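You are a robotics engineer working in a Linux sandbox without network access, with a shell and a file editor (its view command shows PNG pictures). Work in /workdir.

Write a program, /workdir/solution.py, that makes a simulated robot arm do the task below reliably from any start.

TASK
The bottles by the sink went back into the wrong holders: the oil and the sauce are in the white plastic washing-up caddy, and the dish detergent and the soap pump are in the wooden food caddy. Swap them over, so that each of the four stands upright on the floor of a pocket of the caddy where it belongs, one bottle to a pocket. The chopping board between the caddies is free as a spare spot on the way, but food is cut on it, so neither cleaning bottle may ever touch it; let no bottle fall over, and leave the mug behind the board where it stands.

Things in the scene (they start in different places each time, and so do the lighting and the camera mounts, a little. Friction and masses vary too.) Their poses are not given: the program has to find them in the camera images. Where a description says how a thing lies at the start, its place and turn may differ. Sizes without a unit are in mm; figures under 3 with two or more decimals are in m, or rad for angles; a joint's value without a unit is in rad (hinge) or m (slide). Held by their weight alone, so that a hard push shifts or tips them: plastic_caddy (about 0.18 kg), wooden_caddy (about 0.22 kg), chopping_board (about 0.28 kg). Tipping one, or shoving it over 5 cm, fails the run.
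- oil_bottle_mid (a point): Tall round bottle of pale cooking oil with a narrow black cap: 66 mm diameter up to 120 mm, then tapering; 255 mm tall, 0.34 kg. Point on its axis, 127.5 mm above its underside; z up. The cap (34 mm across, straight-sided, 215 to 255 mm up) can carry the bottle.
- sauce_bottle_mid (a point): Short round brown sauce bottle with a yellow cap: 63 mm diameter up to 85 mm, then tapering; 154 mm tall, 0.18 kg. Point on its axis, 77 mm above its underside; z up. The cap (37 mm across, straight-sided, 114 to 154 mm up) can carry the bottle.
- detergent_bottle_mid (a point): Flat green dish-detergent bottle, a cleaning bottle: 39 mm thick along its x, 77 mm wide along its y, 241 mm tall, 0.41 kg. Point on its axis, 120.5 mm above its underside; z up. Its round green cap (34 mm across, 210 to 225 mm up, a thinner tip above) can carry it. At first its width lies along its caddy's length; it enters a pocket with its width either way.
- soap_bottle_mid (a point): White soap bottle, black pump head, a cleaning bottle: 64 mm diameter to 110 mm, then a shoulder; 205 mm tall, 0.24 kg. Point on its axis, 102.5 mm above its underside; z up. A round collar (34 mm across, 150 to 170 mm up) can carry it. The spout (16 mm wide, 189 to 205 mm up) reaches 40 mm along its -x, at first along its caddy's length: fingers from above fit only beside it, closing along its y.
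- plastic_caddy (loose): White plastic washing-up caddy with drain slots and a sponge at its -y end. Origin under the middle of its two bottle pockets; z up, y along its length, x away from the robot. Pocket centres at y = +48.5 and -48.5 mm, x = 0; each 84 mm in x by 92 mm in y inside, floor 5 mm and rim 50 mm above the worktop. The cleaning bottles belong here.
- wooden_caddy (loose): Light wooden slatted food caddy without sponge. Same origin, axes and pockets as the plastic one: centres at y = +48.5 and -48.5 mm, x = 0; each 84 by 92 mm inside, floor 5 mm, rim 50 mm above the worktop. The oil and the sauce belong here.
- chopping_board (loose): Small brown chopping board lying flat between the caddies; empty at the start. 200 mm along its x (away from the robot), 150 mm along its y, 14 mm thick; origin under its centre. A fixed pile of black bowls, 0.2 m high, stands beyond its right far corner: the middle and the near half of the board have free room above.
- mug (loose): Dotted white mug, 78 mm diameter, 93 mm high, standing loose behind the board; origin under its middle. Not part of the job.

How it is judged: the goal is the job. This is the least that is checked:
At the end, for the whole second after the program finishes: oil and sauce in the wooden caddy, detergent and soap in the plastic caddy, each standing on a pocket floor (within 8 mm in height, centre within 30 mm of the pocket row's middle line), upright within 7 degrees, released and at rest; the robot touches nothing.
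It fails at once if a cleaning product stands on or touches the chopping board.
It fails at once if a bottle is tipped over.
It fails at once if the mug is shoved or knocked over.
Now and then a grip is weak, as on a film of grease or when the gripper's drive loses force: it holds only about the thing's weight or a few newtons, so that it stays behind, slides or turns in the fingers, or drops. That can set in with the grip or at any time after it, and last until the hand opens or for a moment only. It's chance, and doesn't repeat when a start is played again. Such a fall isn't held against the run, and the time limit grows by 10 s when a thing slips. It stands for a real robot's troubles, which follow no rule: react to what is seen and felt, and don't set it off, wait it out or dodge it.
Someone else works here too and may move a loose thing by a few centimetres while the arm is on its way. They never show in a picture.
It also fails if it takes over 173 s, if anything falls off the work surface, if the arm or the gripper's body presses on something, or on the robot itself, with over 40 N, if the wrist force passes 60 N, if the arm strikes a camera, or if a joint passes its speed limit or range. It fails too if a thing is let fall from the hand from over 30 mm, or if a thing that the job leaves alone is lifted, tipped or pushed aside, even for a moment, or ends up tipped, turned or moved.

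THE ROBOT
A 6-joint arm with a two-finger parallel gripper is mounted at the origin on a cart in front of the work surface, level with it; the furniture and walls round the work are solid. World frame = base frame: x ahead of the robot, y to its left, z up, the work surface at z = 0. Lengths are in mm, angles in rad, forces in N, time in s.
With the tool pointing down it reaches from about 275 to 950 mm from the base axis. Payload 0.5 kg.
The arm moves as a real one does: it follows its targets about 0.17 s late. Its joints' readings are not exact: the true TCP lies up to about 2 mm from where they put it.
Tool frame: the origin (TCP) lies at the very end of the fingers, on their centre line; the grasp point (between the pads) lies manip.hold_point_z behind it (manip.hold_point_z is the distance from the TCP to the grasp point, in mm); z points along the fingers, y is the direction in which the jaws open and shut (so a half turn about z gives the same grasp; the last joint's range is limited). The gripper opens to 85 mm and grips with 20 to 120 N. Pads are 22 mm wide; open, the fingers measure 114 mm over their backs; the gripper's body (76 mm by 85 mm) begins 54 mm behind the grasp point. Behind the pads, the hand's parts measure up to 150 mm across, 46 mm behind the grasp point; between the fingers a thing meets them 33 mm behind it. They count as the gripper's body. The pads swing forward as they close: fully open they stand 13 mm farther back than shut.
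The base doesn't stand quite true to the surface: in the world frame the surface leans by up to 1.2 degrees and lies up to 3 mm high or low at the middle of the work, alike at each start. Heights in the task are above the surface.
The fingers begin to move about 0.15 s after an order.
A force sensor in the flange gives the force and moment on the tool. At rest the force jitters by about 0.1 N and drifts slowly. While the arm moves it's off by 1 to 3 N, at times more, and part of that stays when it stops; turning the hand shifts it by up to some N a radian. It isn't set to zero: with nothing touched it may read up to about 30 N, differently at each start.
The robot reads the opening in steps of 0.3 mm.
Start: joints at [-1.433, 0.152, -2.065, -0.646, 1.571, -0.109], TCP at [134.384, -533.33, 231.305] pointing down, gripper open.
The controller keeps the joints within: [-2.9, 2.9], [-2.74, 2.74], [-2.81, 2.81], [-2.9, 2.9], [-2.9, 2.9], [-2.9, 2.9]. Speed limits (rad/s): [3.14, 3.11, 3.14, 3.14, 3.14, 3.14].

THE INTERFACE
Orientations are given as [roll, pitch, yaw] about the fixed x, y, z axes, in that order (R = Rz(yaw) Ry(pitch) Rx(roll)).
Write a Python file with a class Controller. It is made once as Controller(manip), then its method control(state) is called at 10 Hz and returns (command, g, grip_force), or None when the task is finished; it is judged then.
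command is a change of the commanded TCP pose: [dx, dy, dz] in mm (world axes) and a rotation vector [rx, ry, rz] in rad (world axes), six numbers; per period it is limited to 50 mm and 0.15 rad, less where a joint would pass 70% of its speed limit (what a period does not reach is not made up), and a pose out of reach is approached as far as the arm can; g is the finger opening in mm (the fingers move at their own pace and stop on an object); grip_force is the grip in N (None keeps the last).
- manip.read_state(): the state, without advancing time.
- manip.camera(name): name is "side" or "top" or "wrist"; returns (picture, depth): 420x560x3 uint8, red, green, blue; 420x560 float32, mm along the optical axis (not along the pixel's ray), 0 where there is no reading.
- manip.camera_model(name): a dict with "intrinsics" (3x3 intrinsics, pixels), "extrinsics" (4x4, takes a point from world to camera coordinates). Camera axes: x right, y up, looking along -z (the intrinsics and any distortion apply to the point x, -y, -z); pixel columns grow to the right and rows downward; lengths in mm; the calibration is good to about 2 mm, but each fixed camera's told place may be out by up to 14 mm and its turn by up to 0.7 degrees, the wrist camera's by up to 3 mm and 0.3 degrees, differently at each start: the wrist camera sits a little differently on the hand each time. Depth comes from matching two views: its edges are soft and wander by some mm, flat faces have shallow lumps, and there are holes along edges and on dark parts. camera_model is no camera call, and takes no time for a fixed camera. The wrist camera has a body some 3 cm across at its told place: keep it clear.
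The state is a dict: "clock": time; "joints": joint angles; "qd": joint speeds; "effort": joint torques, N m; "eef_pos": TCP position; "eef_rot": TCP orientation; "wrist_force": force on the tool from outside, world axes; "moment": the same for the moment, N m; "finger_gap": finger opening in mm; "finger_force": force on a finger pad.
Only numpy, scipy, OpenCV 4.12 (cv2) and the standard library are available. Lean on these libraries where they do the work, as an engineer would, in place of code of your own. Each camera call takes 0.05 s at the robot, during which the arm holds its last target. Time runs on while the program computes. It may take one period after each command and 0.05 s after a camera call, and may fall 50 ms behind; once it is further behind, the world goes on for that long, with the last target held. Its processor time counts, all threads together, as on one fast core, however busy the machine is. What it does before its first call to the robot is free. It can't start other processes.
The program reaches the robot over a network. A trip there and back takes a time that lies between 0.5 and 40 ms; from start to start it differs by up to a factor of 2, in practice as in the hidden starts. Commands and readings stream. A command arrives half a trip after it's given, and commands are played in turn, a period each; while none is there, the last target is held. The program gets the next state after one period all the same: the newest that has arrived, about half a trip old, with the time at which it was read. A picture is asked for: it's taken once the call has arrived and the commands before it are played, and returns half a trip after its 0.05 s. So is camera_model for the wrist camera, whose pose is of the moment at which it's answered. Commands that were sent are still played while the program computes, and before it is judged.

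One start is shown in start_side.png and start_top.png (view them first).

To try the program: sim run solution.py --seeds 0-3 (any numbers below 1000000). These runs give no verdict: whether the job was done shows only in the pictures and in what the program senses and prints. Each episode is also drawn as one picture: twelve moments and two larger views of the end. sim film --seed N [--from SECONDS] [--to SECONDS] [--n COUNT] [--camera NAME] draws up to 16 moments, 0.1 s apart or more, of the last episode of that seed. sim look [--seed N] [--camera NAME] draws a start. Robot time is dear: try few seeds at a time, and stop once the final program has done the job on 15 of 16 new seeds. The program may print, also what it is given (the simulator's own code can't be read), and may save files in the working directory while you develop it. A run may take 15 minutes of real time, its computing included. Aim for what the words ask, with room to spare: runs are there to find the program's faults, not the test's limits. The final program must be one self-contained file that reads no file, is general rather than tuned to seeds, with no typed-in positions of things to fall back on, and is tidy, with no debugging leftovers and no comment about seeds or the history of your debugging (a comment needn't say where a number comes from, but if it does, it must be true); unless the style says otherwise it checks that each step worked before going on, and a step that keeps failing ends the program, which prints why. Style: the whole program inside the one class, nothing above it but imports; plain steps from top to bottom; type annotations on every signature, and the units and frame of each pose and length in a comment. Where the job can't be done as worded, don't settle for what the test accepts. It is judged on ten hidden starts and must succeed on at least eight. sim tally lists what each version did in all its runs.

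View /workdir/start_side.png

View /workdir/start_top.png

```bash
cd /workdir; ls -la; sim --help; sim run --help; sim film --help; sim look --help; nproc; python3 -c "import matplotlib; print(matplotlib.__version__)"; python3 -V
```

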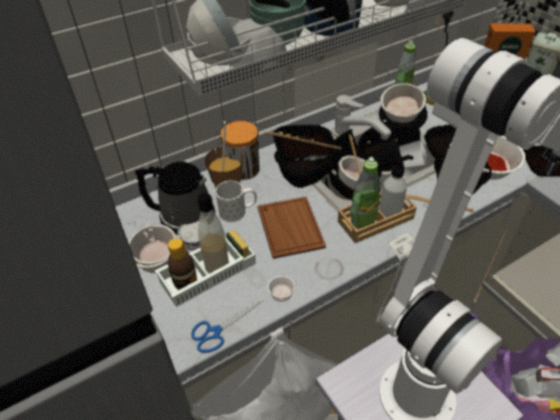

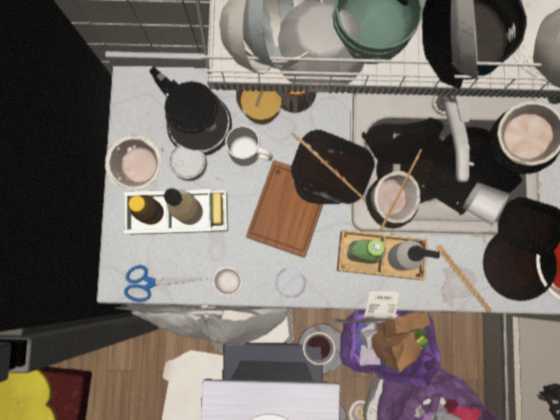

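```text
total 768
drwxr-xr-x  3 agent agent   4096 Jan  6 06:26 .
drwxr-xr-x 23 root  root    4096 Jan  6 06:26 ..
drwxr-xr-x  2 agent agent   4096 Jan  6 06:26 pics
-rw-r--r--  1 agent agent 392239 Jan  1  1970 start_side.png
-rw-r--r--  1 agent agent 379529 Jan  1  1970 start_top.png
usage: sim [-h] {run,look,film,tally} ...

positional arguments:
  {run,look,film,tally}

options:
  -h, --help            show this help message and exit
usage: sim run [-h] [--seeds SEEDS] [--film] program

positional arguments:
  program

options:
  -h, --help     show this help message and exit
  --seeds SEEDS
  --film
usage: sim film [-h] [--seed SEED] [--from START] [--to STOP] [--n N]
                [--camera CAMERA]

options:
  -h, --help       show this help message and exit
  --seed SEED
  --from START
  --to STOP
  --n N
  --camera CAMERA
usage: sim look [-h] [--seed SEED] [--camera CAMERA]

options:
  -h, --help       show this help message and exit
  --seed SEED
  --camera CAMERA
4
Python 3.13.15
Traceback (most recent call last):
  File "<string>", line 1, in <module>
    import matplotlib; print(matplotlib.__version__)
    ^^^^^^^^^^^^^^^^^
ModuleNotFoundError: No module named 'matplotlib'
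```

```bash
cd /workdir; for s in 1 2 3; do sim look --seed $s --camera top; done; sim look --seed 1 --camera wrist; sim look --seed 1; ls pics; sim tally
cat > probe.py <<'E'
import numpy as np, pickle, time, os
class Controller:
    def __init__(self, manip):
        self.m=manip
    def control(self, state):
        d={'state':state,'hz':self.m.hold_point_z}
        for n in ('side','top','wrist'):
            d[n]=(*self.m.camera(n), self.m.camera_model(n))
        print(state, self.m.hold_point_z, [a for a in dir(self.m) if not a.startswith('_')])
        for n in ('side','top','wrist'): print(n,d[n][2])
        i=0
        while os.path.exists(f'/workdir/data/p{i}.pkl'): i+=1
        pickle.dump(d,open(f'/workdir/data/p{i}.pkl','wb'))
        return None
E
mkdir -p data; time sim run probe.py --seeds 0-0
```

```text
picture: /workdir/pics/look_1.png
picture: /workdir/pics/look_2.png
picture: /workdir/pics/look_3.png
picture: /workdir/pics/look_4.png
picture: /workdir/pics/look_5.png
look_1.png
look_2.png
look_3.png
look_4.png
look_5.png
no runs yet
seed 0: ran (1.57 s)
  peaks (forces smoothed over 0.04 s; joint_speed as a share of its limit): {'wrist_N': 0.02, 'joint_speed': 0.0}
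  printed:
    {'clock': 0.0, 'joints': array([-1.43322462,  0.15214146, -2.06584636, -0.6453452 ,  1.57079552,
           -0.10923943]), 'qd': array([ 0.00033003, -0.00018722, -0.00096542, -0.00078803, -0.00070725,
           -0.00030809]), 'effort': array([ 2.13409038e-01, -1.29483201e+01,  9.72821381e+00, -2.06266405e+00,
            2.11949708e-03,  1.06351538e-02]), 'eef_pos': array([ 134.29911927, -532.82337996,  230.64416383]), 'eef_rot': array([-3.14139217e+00,  1.83537450e-03, -1.32398501e+00]), 'wrist_force': array([  4.12894737,   7.78334173, -13.02736918]), 'moment': array([ 0.26772256, -0.01891609,  0.07403993]), 'finger_force': 0.0, 'finger_gap': 85.446} 18.700000000000003 ['Unreachable', 'camera', 'camera_model', 'hold_point_z', 'read_state']
    side {'intrinsics': array([[502.51746306,   0.        , 284.31746817],
           [  0.        , 502.51746306, 212.86385967],
           [  0.        ,   0.        ,   1.        ]]), 'extrinsics': array([[-5.47441758e-01, -8.36837724e-01, -3.18504037e-03,
             2.76073538e+02],
           [ 6.02237608e-01, -3.96608199e-01,  6.92828839e-01,
            -3.84177701e+02],
           [-5.81048522e-01,  3.77365287e-01,  7.21095039e-01,
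            -1.08494157e+03],
           [ 0.00000000e+00,  0.00000000e+00,  0.00000000e+00,
             1.00000000e+00]])}
    top {'intrinsics': array([[590.23476207,   0.        , 276.54801422],
           [  0.        , 590.23476207, 204.95581741],
           [  0.        ,   0.        ,   1.        ]]), 'extrinsics': array([[-3.00855814e-03, -9.99992673e-01,  2.36707697e-03,
             1.54498748e+01],
           [ 9.94665768e-01, -2.74845162e-03,  1.03113801e-01,
            -5.57895359e+02],
           [-1.03106540e-01,  2.66467430e-03,  9.94666749e-01,
            -1.36525119e+03],
           [ 0.00000000e+00,  0.00000000e+00,  0.00000000e+00,
             1.00000000e+00]])}
    wrist {'intrinsics': array([[465.51845397,   0.        , 275.62401137],
           [  0.        , 465.51845397, 212.27957102],
           [  0.        ,   0.        ,   1.        ]]), 'extrinsics': array([[-9.69483229e-01, -2.45157031e-01,  5.47319398e-04,
            -9.64054655e+00],
           [ 2.33459416e-01, -9.23901349e-01, -3.03155072e-01,
            -4.84632938e+02],
           [ 7.48262663e-02, -2.93775981e-01,  9.52941081e-01,
            -5.45321294e+02],
           [ 0.00000000e+00,  0.00000000e+00,  0.00000000e+00,
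             1.00000000e+00]])}
1 run

real	0m5.364s
user	0m0.027s
sys	0m0.008s
```

```bash
cd /workdir; python3 -c "
import cv2,numpy as np
im=[cv2.imread(f'pics/look_{i}.png') for i in range(1,6)]
print([i.shape for i in im])
im=[cv2.resize(i,(840,630)) for i in im]
cv2.imwrite('pics/m.png',np.vstack([np.hstack(im[:2]),np.hstack(im[2:4])]))
"; ls data; ls pics
```

View /workdir/pics/m.png

```text
[(420, 560, 3), (420, 560, 3), (420, 560, 3), (420, 560, 3), (420, 560, 3)]
p0.pkl
look_1.png
look_2.png
look_3.png
look_4.png
look_5.png
m.png
```

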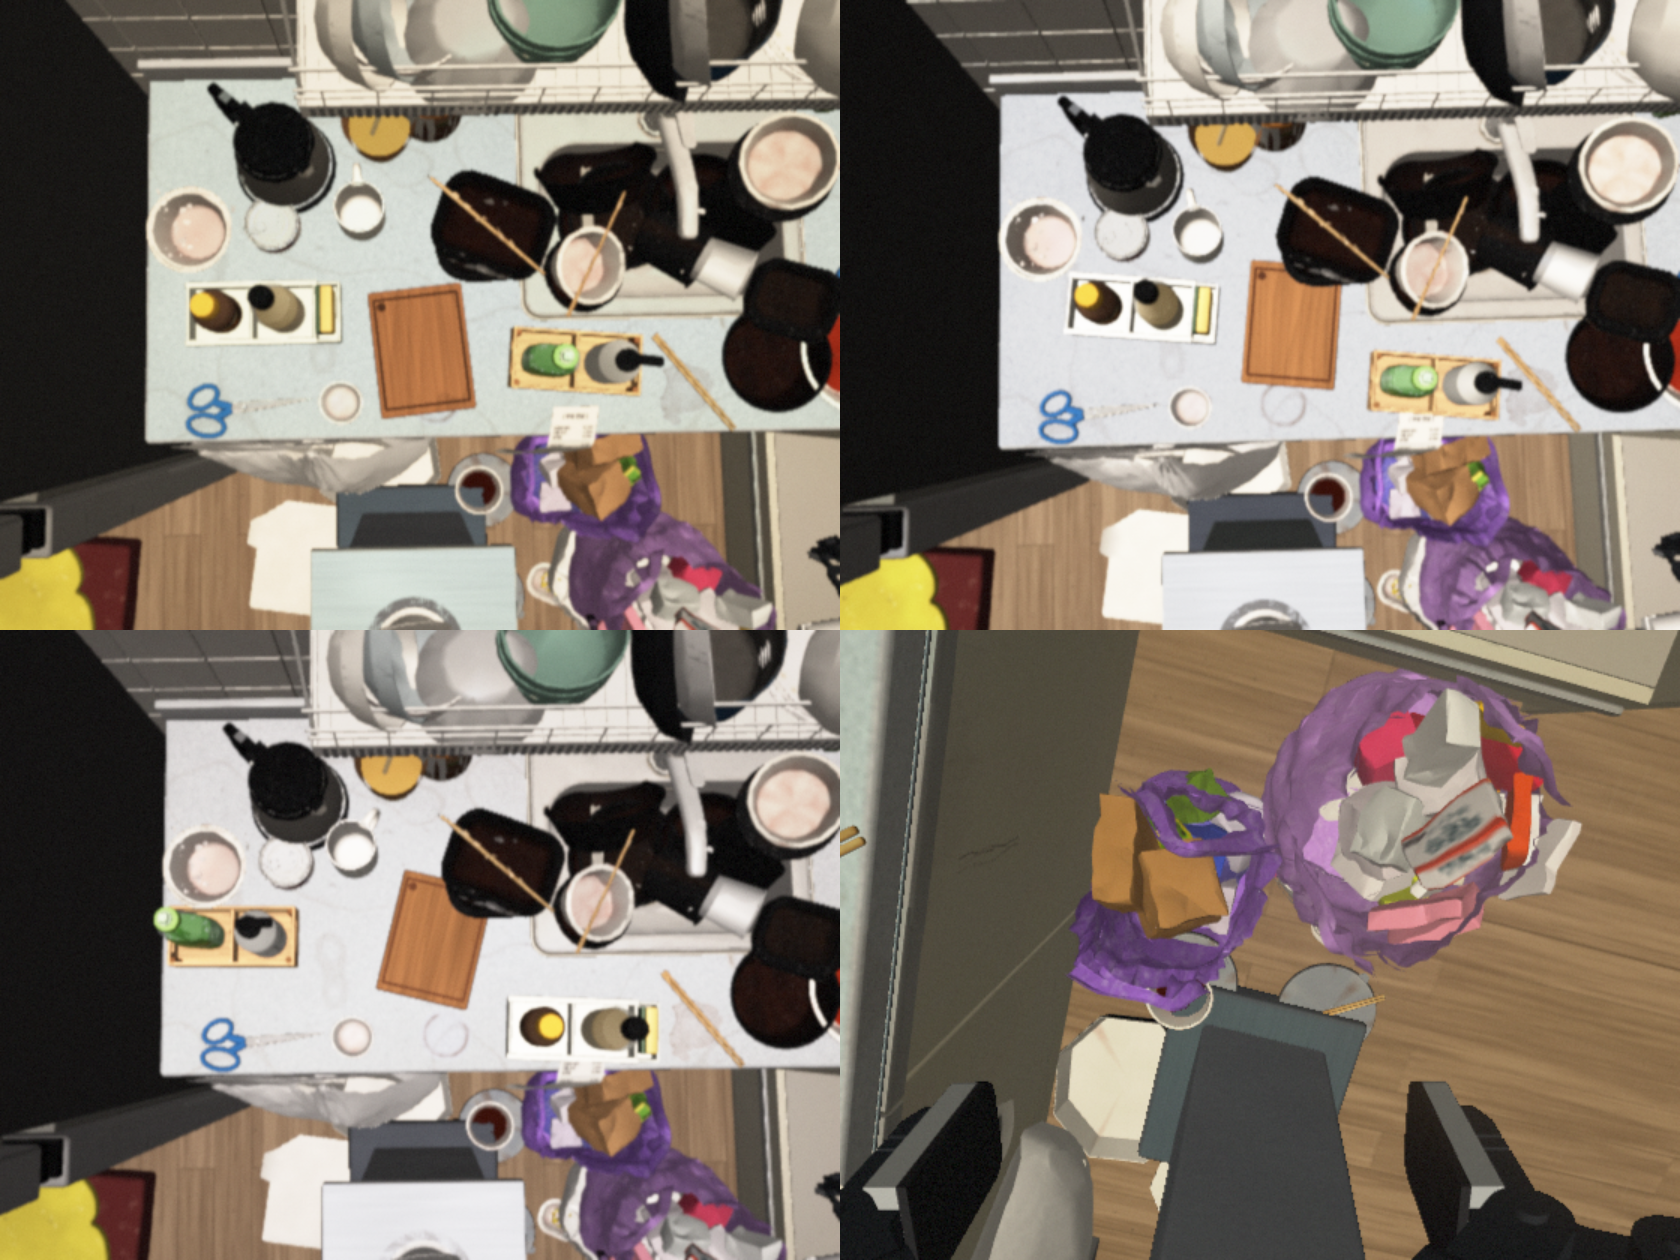

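```bash
cd /workdir; for s in $(seq 4 15); do sim look --seed $s --camera top >/dev/null; done; python3 -c "
import cv2,numpy as np
im=[cv2.imread(f'pics/look_{i}.png')[100:320,70:490] for i in range(6,18)]
im=[cv2.resize(i,None,fx=1.4,fy=1.4) for i in im]
cv2.imwrite('pics/m.png',np.vstack([np.hstack(im[k:k+3]) for k in range(0,12,3)]))
"
cat > u.py <<'E'
import numpy as np, cv2, pickle
def cloud(rgb,dep,mod):
    K=mod['intrinsics'];T=np.linalg.inv(mod['extrinsics'])
    v,u=np.mgrid[:dep.shape[0],:dep.shape[1]]
    p=np.stack([(u-K[0,2])/K[0,0]*dep,-(v-K[1,2])/K[1,1]*dep,-dep],-1)
    w=p@T[:3,:3].T+T[:3,3]
    return w[dep>0],rgb[dep>0]
def hmap(P,C,res=2,xr=(-100,1000),yr=(-800,800),zmax=600):
    H=int((xr[1]-xr[0])/res);W=int((yr[1]-yr[0])/res)
    r=((xr[1]-P[:,0])/res).astype(int);c=((yr[1]-P[:,1])/res).astype(int)
    ok=(r>=0)&(r<H)&(c>=0)&(c<W)&(P[:,2]<zmax)&(P[:,2]>-50)
    o=np.argsort(P[ok,2]);r=r[ok][o];c=c[ok][o]
    h=np.full((H,W),-100.);h[r,c]=P[ok,2][o]
    im=np.zeros((H,W,3),np.uint8);im[r,c]=C[ok][o][:,::-1]
    hc=cv2.applyColorMap(np.clip((h+20)/(zmax+20)*255,0,255).astype(np.uint8),cv2.COLORMAP_TURBO);hc[h==-100]=0
    return h,im,hc
E
python3 -c "
from u import *
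d=pickle.load(open('data/p0.pkl','rb'))
o=[]
for n in ('top','side'):
    print(n,np.linalg.inv(d[n][2]['extrinsics'])[:3,3])
    P,C=cloud(*d[n]);h,im,hc=hmap(P,C,res=3.,zmax=800);o.append(np.hstack([im,hc]))
print(np.linalg.inv(d['wrist'][2]['extrinsics']))
from scipy.spatial.transform import Rotation as R
T=np.eye(4);T[:3,:3]=R.from_euler('xyz',d['state']['eef_rot']).as_matrix();T[:3,3]=d['state']['eef_pos']
print(T);print(np.linalg.inv(T)@np.linalg.inv(d['wrist'][2]['extrinsics']))
cv2.imwrite('pics/h.png',cv2.resize(np.vstack(o),None,fx=1.6,fy=1.6))
"
```

View /workdir/pics/m.png

View /workdir/pics/h.png

```text
top [ 414.19957095   17.55436292 1415.46010722]
side [-247.90325275  488.08001124 1049.39467802]
[[-9.69483229e-01  2.33459416e-01  7.48262663e-02  1.44600131e+02]
 [-2.45157031e-01 -9.23901349e-01 -2.93775981e-01 -6.10318771e+02]
 [ 5.47319398e-04 -3.03155072e-01  9.52941081e-01  3.72745406e+02]
 [ 0.00000000e+00  0.00000000e+00  0.00000000e+00  1.00000000e+00]]
[[ 2.44312745e-01 -9.69696457e-01 -2.53993175e-04  1.34299119e+02]
 [-9.69694753e-01 -2.44312795e-01  1.82873690e-03 -5.32823380e+02]
 [-1.83537347e-03 -2.00487883e-04 -9.99998296e-01  2.30644164e+02]
 [ 0.00000000e+00  0.00000000e+00  0.00000000e+00  1.00000000e+00]]
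[[ 8.69372783e-04  9.53495804e-01  3.01405035e-01  7.74027333e+01]
 [ 9.99999341e-01 -6.03069057e-04 -9.76587517e-04  8.91577142e+00]
 [-7.49404050e-04  3.01405685e-01 -9.53495701e-01 -1.42245335e+02]
 [ 0.00000000e+00  0.00000000e+00  0.00000000e+00  1.00000000e+00]]
```

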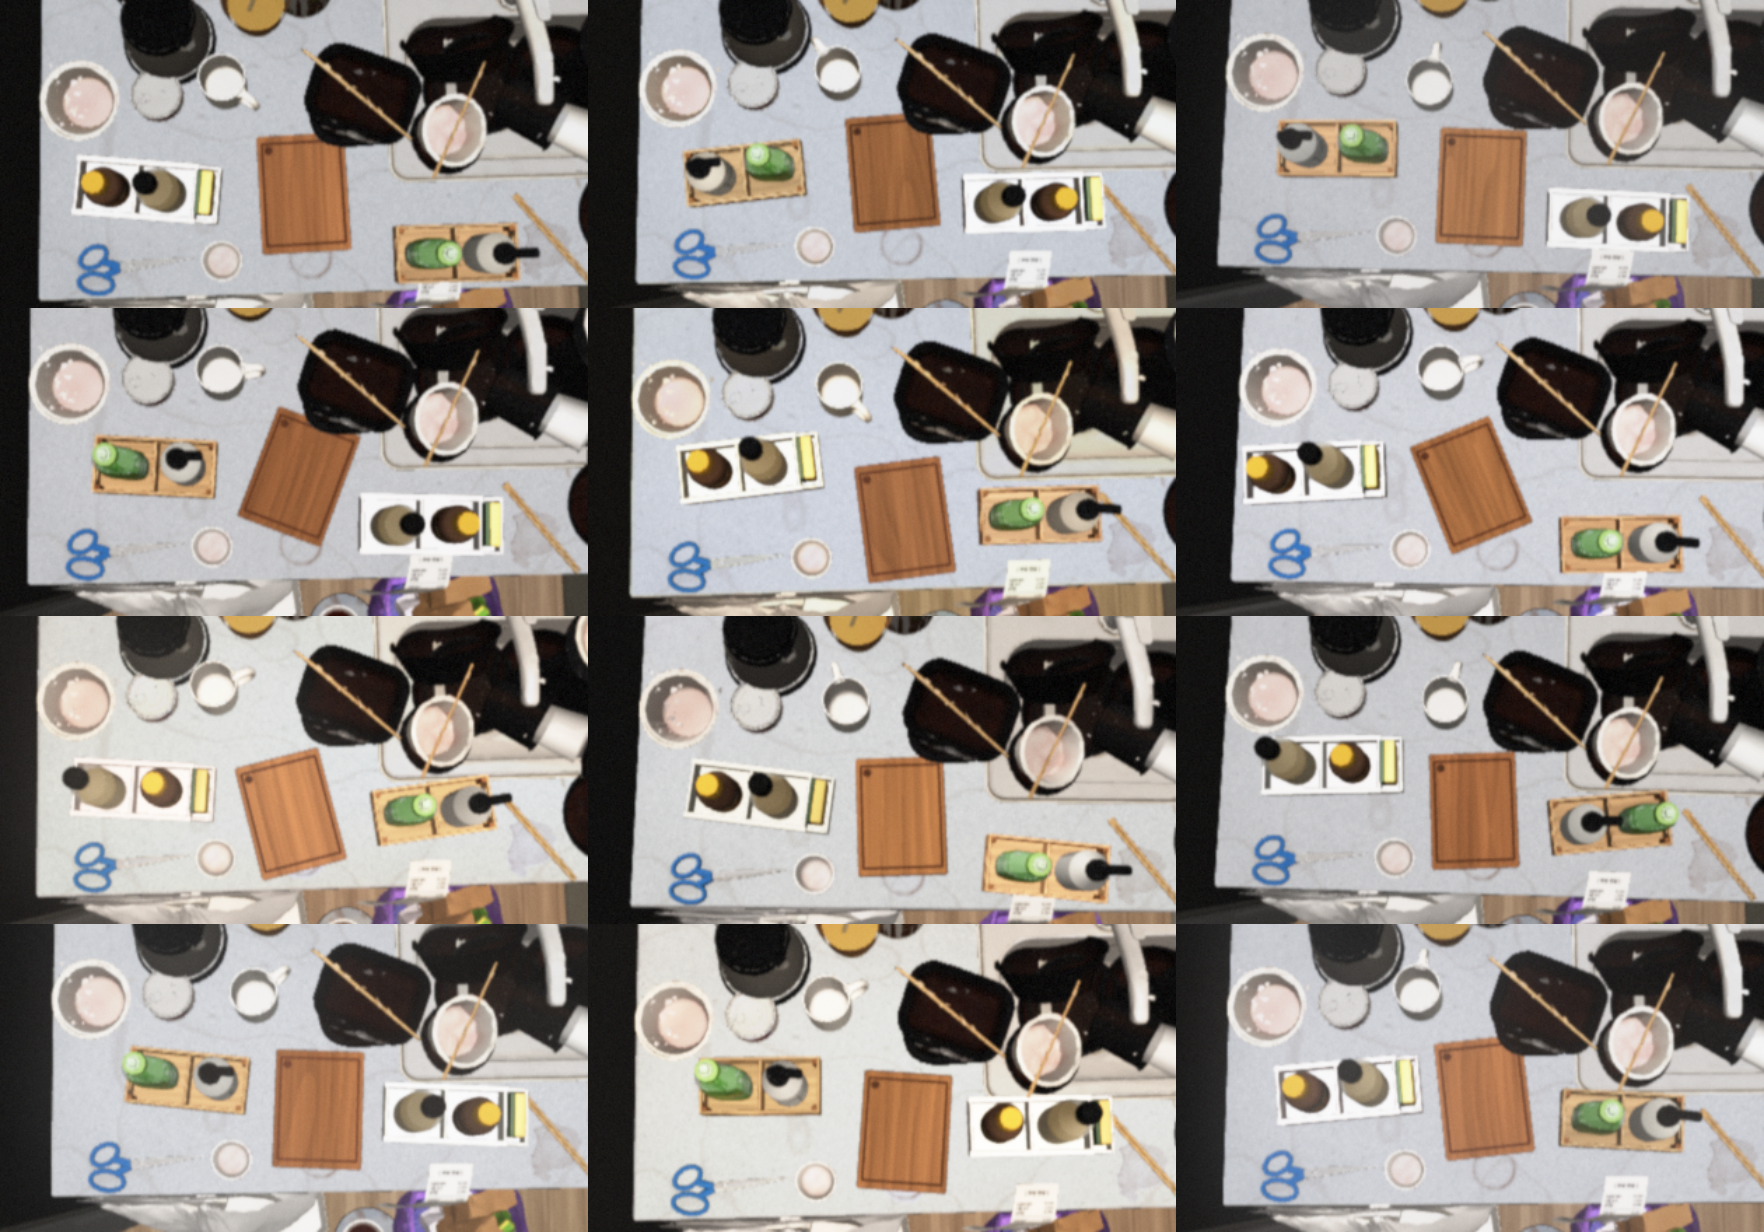

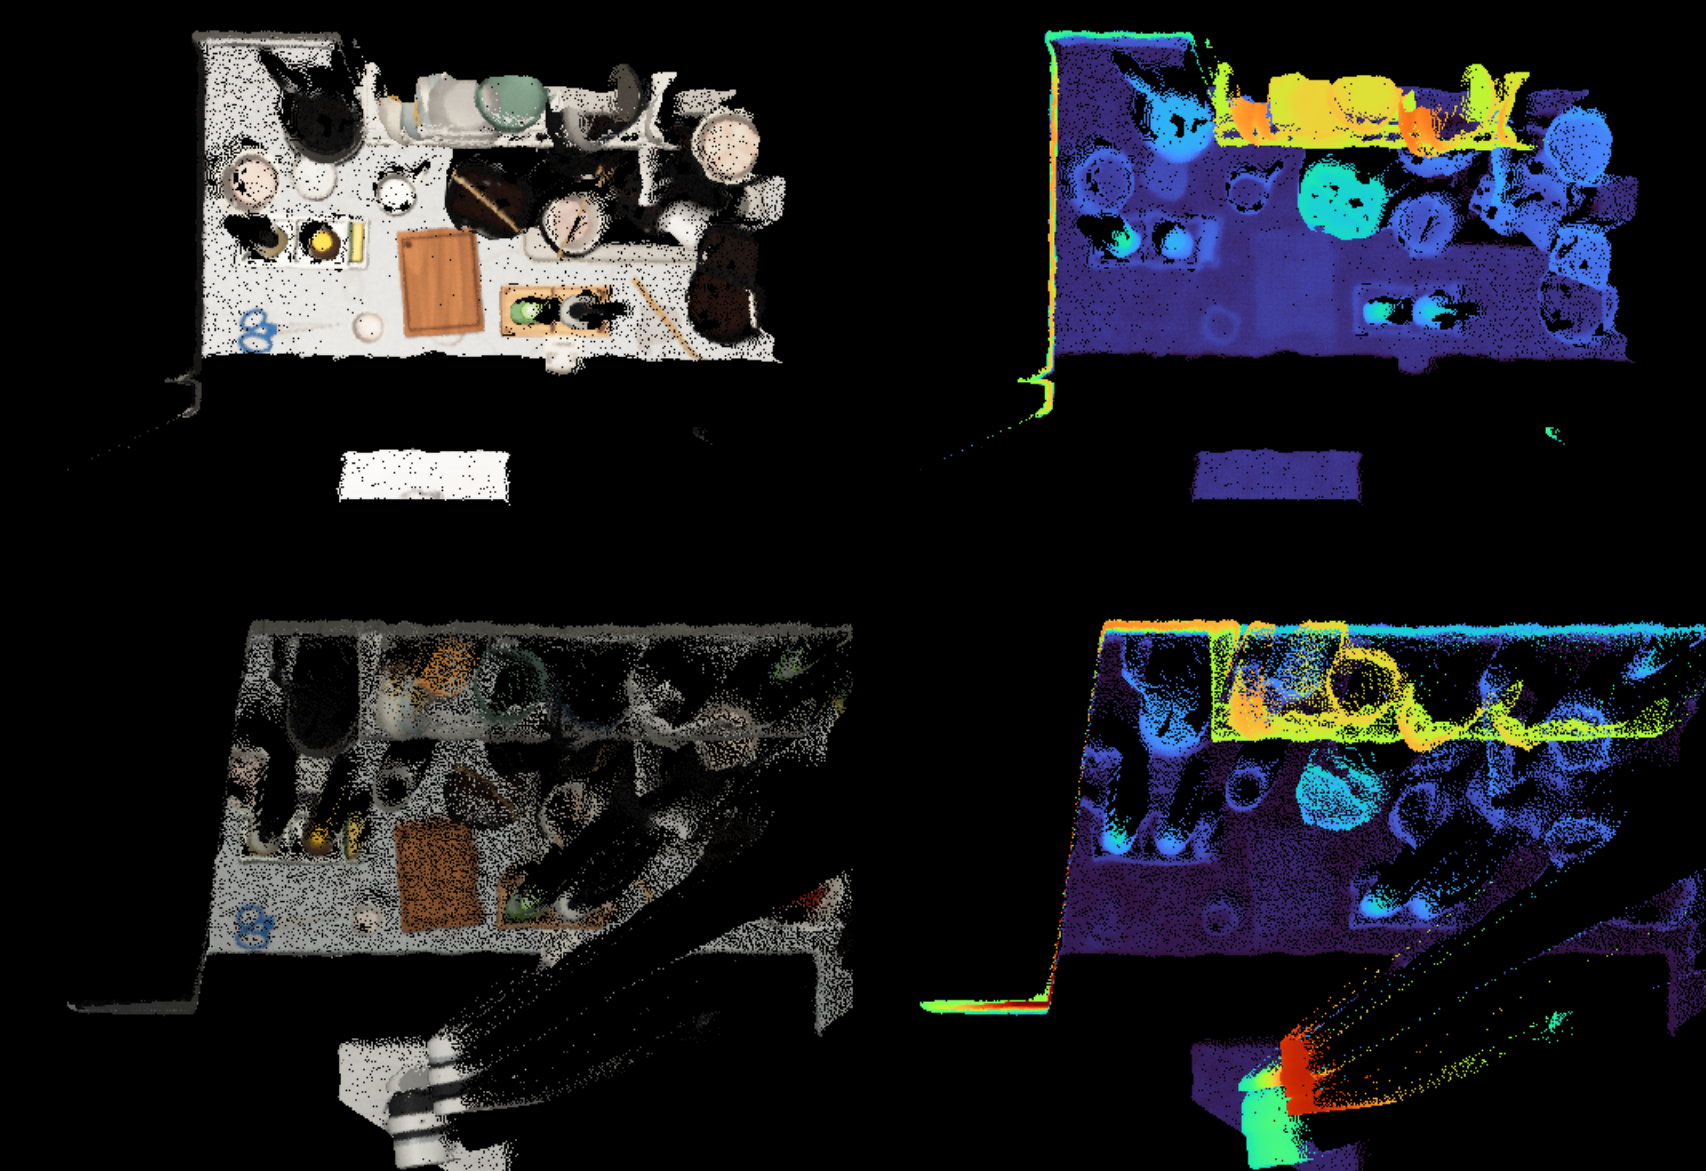

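```bash
cd /workdir; cat > probe.py <<'E'
import numpy as np, pickle, time, os
from scipy.spatial.transform import Rotation as R
class Controller:
    def __init__(self, manip):
        self.m=manip; self.gen=self.run(); self.log=[]; self.views=[]; self.g=85
    def control(self, state):
        self.s=state; self.log.append(state)
        return next(self.gen,None)
    def move(self,p,yaw,v=300):
        p=np.array(p,float); r=R.from_euler('xyz',[np.pi,0,yaw])
        dp=p-self.p; dr=(r*self.r.inv()).as_rotvec()
        n=int(max(np.linalg.norm(dp)/v,np.linalg.norm(dr)/0.8,0.4)*15)+1
        t=np.linspace(0,1,n+1); s=np.diff((1-np.cos(np.pi*t))/2)
        for k in s: yield (np.r_[dp*k,dr*k],self.g,None)
        self.p=p; self.r=r
        for i in range(7):
            yield (np.zeros(6),self.g,None)
            print(i,np.round(self.s['eef_pos']-p,2),end=' ') if i in (1,3,6) else 0
        print(np.round(self.s['joints'],2),np.round(self.s['wrist_force'],2),round(self.s['clock'],2))
    def snap(self,cams=('wrist',)):
        d={'state':self.s}
        for n in cams: d[n]=(*self.m.camera(n), self.m.camera_model(n))
        self.views.append(d)
    def run(self):
        self.p=self.s['eef_pos'].copy(); self.r=R.from_euler('xyz',self.s['eef_rot'])
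        self.snap(('top','side'))
        yield from self.move([200,-480,380],-1.4)
        yield from self.move([420,-290,380],-np.pi/2); self.snap()
        yield from self.move([420,-290,290],-np.pi/2); self.snap()
        yield from self.move([420,-190,290],-np.pi/2); self.snap()
        yield from self.move([480,-30,380],-np.pi/2); self.snap()
        yield from self.move([540,200,380],-np.pi/2); self.snap()
        yield from self.move([540,200,300],-np.pi/2); self.snap()
        yield from self.move([540,300,300],-np.pi/2); self.snap(('wrist','side','top'))
        yield from self.move([520,230,400],0); self.snap(('wrist','side','top'))
        yield from self.move([540,200,380],np.pi/2); self.snap(('wrist','side','top'))
        yield from self.move([420,-240,380],np.pi/2); self.snap(('wrist','side','top'))
        self.g=34
        yield from self.move([420,-240,380],0); self.snap(('wrist','side','top'))
        i=0
        while os.path.exists(f'/workdir/data/p{i}.pkl'): i+=1
        pickle.dump((self.views,self.log),open(f'/workdir/data/p{i}.pkl','wb'))
E
time sim run probe.py --seeds 0-0; ls pics
python3 -c "
from u import *
V,L=pickle.load(open('data/p1.pkl','rb'))
def dv(d): 
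    c=cv2.applyColorMap(np.clip((d-100)/450*255,0,255).astype(np.uint8),cv2.COLORMAP_TURBO);c[d==0]=0;return c
W=[v['wrist'] for v in V if 'wrist' in v]
t=[np.hstack([w[0][...,::-1],dv(w[1])]) for w in W]
cv2.imwrite('pics/a.png',np.vstack([np.hstack(t[k:k+2]) for k in (0,2,4)]))
t.append(t[0]*0)
cv2.imwrite('pics/b.png',np.vstack([np.hstack(t[k:k+2]) for k in (6,8,10)]))
t=[np.vstack([v['side'][0],v['top'][0]])[...,::-1] for v in V[1:] if 'side' in v]
cv2.imwrite('pics/c.png',np.hstack(t[:4]))
"
```

View /workdir/pics/a.png

View /workdir/pics/b.png

View /workdir/pics/c.png

```text
seed 0: ran (30.61 s, 0.07 s of it while the program computed)
  peaks (forces smoothed over 0.04 s; joint_speed as a share of its limit): {'wrist_N': 1.14, 'joint_speed': 0.26}
  printed:
    1 [-1.14 -1.34 -1.44] 3 [-0.32 -0.41 -0.87] 6 [ 0.06 -0.47  0.38] [-1.29 -0.08 -1.9  -0.25  1.57  0.11] [  5.29   7.93 -13.74] 1.75
    1 [-1.9  -0.25  1.53] 3 [-0.58 -0.44  0.84] 6 [-0.1  -0.57  0.68] [-0.72 -0.1  -1.92 -0.25  1.57  0.85] [  5.97   7.27 -13.36] 3.95
    1 [ 0.43 -0.82  2.5 ] 3 [ 0.57 -0.92  1.79] 6 [ 0.18 -0.58  1.09] [-0.72 -0.02 -2.08 -0.49  1.57  0.85] [  6.11   6.68 -13.06] 5.46
    1 [ 0.47 -2.15  0.84] 3 [ 0.29 -0.96  0.45] 6 [ 0.05 -0.81  0.69] [-0.56 -0.14 -2.19 -0.48  1.57  1.02] [  5.92   6.91 -13.22] 6.97
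    1 [-1.5  -1.63  0.83] 3 [-0.59 -0.82  0.21] 6 [-0.06 -0.66  0.6 ] [-0.19 -0.17 -1.98 -0.24  1.57  1.38] [  6.69   6.86 -13.27] 8.78
    1 [-0.66 -2.13  0.17] 3 [-0.2  -1.12  0.93] 6 [ 0.06 -0.77  0.64] [ 0.25  0.05 -1.77 -0.25  1.57  1.82] [  6.17   6.7  -13.04] 10.78
    1 [ 0.3  -0.52  1.99] 3 [ 0.57 -0.45  1.56] 6 [ 0.19 -0.53  1.  ] [ 0.25  0.12 -1.91 -0.45  1.57  1.82] [  6.39   7.17 -13.14] 12.29
    1 [-0.07 -1.97  0.01] 3 [ 0.05 -0.95  0.69] 6 [ 0.19 -0.84  0.95] [ 0.41  0.21 -1.8  -0.43  1.57  1.98] [  5.86   6.61 -13.16] 13.8
    1 [-0.    0.13  0.15] 3 [ 0.08 -0.39  0.45] 6 [ 0.08 -0.51  0.62] [ 0.31  0.02 -1.75 -0.2   1.57  0.31] [ -7.33   1.98 -13.66] 17.77
    1 [ 0.14 -0.47  1.95] 3 [ 0.12 -0.48  1.11] 6 [ 0.09 -0.48  0.75] [ 0.25  0.05 -1.77 -0.25  1.57 -1.32] [ -1.97 -10.63 -13.05] 21.73
    1 [-0.17  0.77  0.37] 3 [ 0.02 -0.02  0.63] 6 [ 0.1  -0.35  0.63] [-0.64 -0.16 -1.97 -0.24  1.57 -2.22] [ -2.53 -10.45 -13.05] 25.0
    1 [ 0.6  -1.03  1.19] 3 [ 0.57 -1.07  1.19] 6 [ 0.51 -1.04  1.07] [-0.64 -0.16 -1.97 -0.24  1.57 -0.64] [ -6.34   2.67 -12.96] 28.97
seed 0 drawn, picture: /workdir/pics/film_2_0.png
1 run
film_2_0.png
h.png
look_1.png
look_10.png
look_11.png
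look_12.png
look_13.png
look_14.png
look_15.png
look_16.png
look_17.png
look_2.png
look_3.png
look_4.png
look_5.png
look_6.png
look_7.png
look_8.png
look_9.png
m.png

real	0m39.685s
user	0m0.023s
sys	0m0.014s
```

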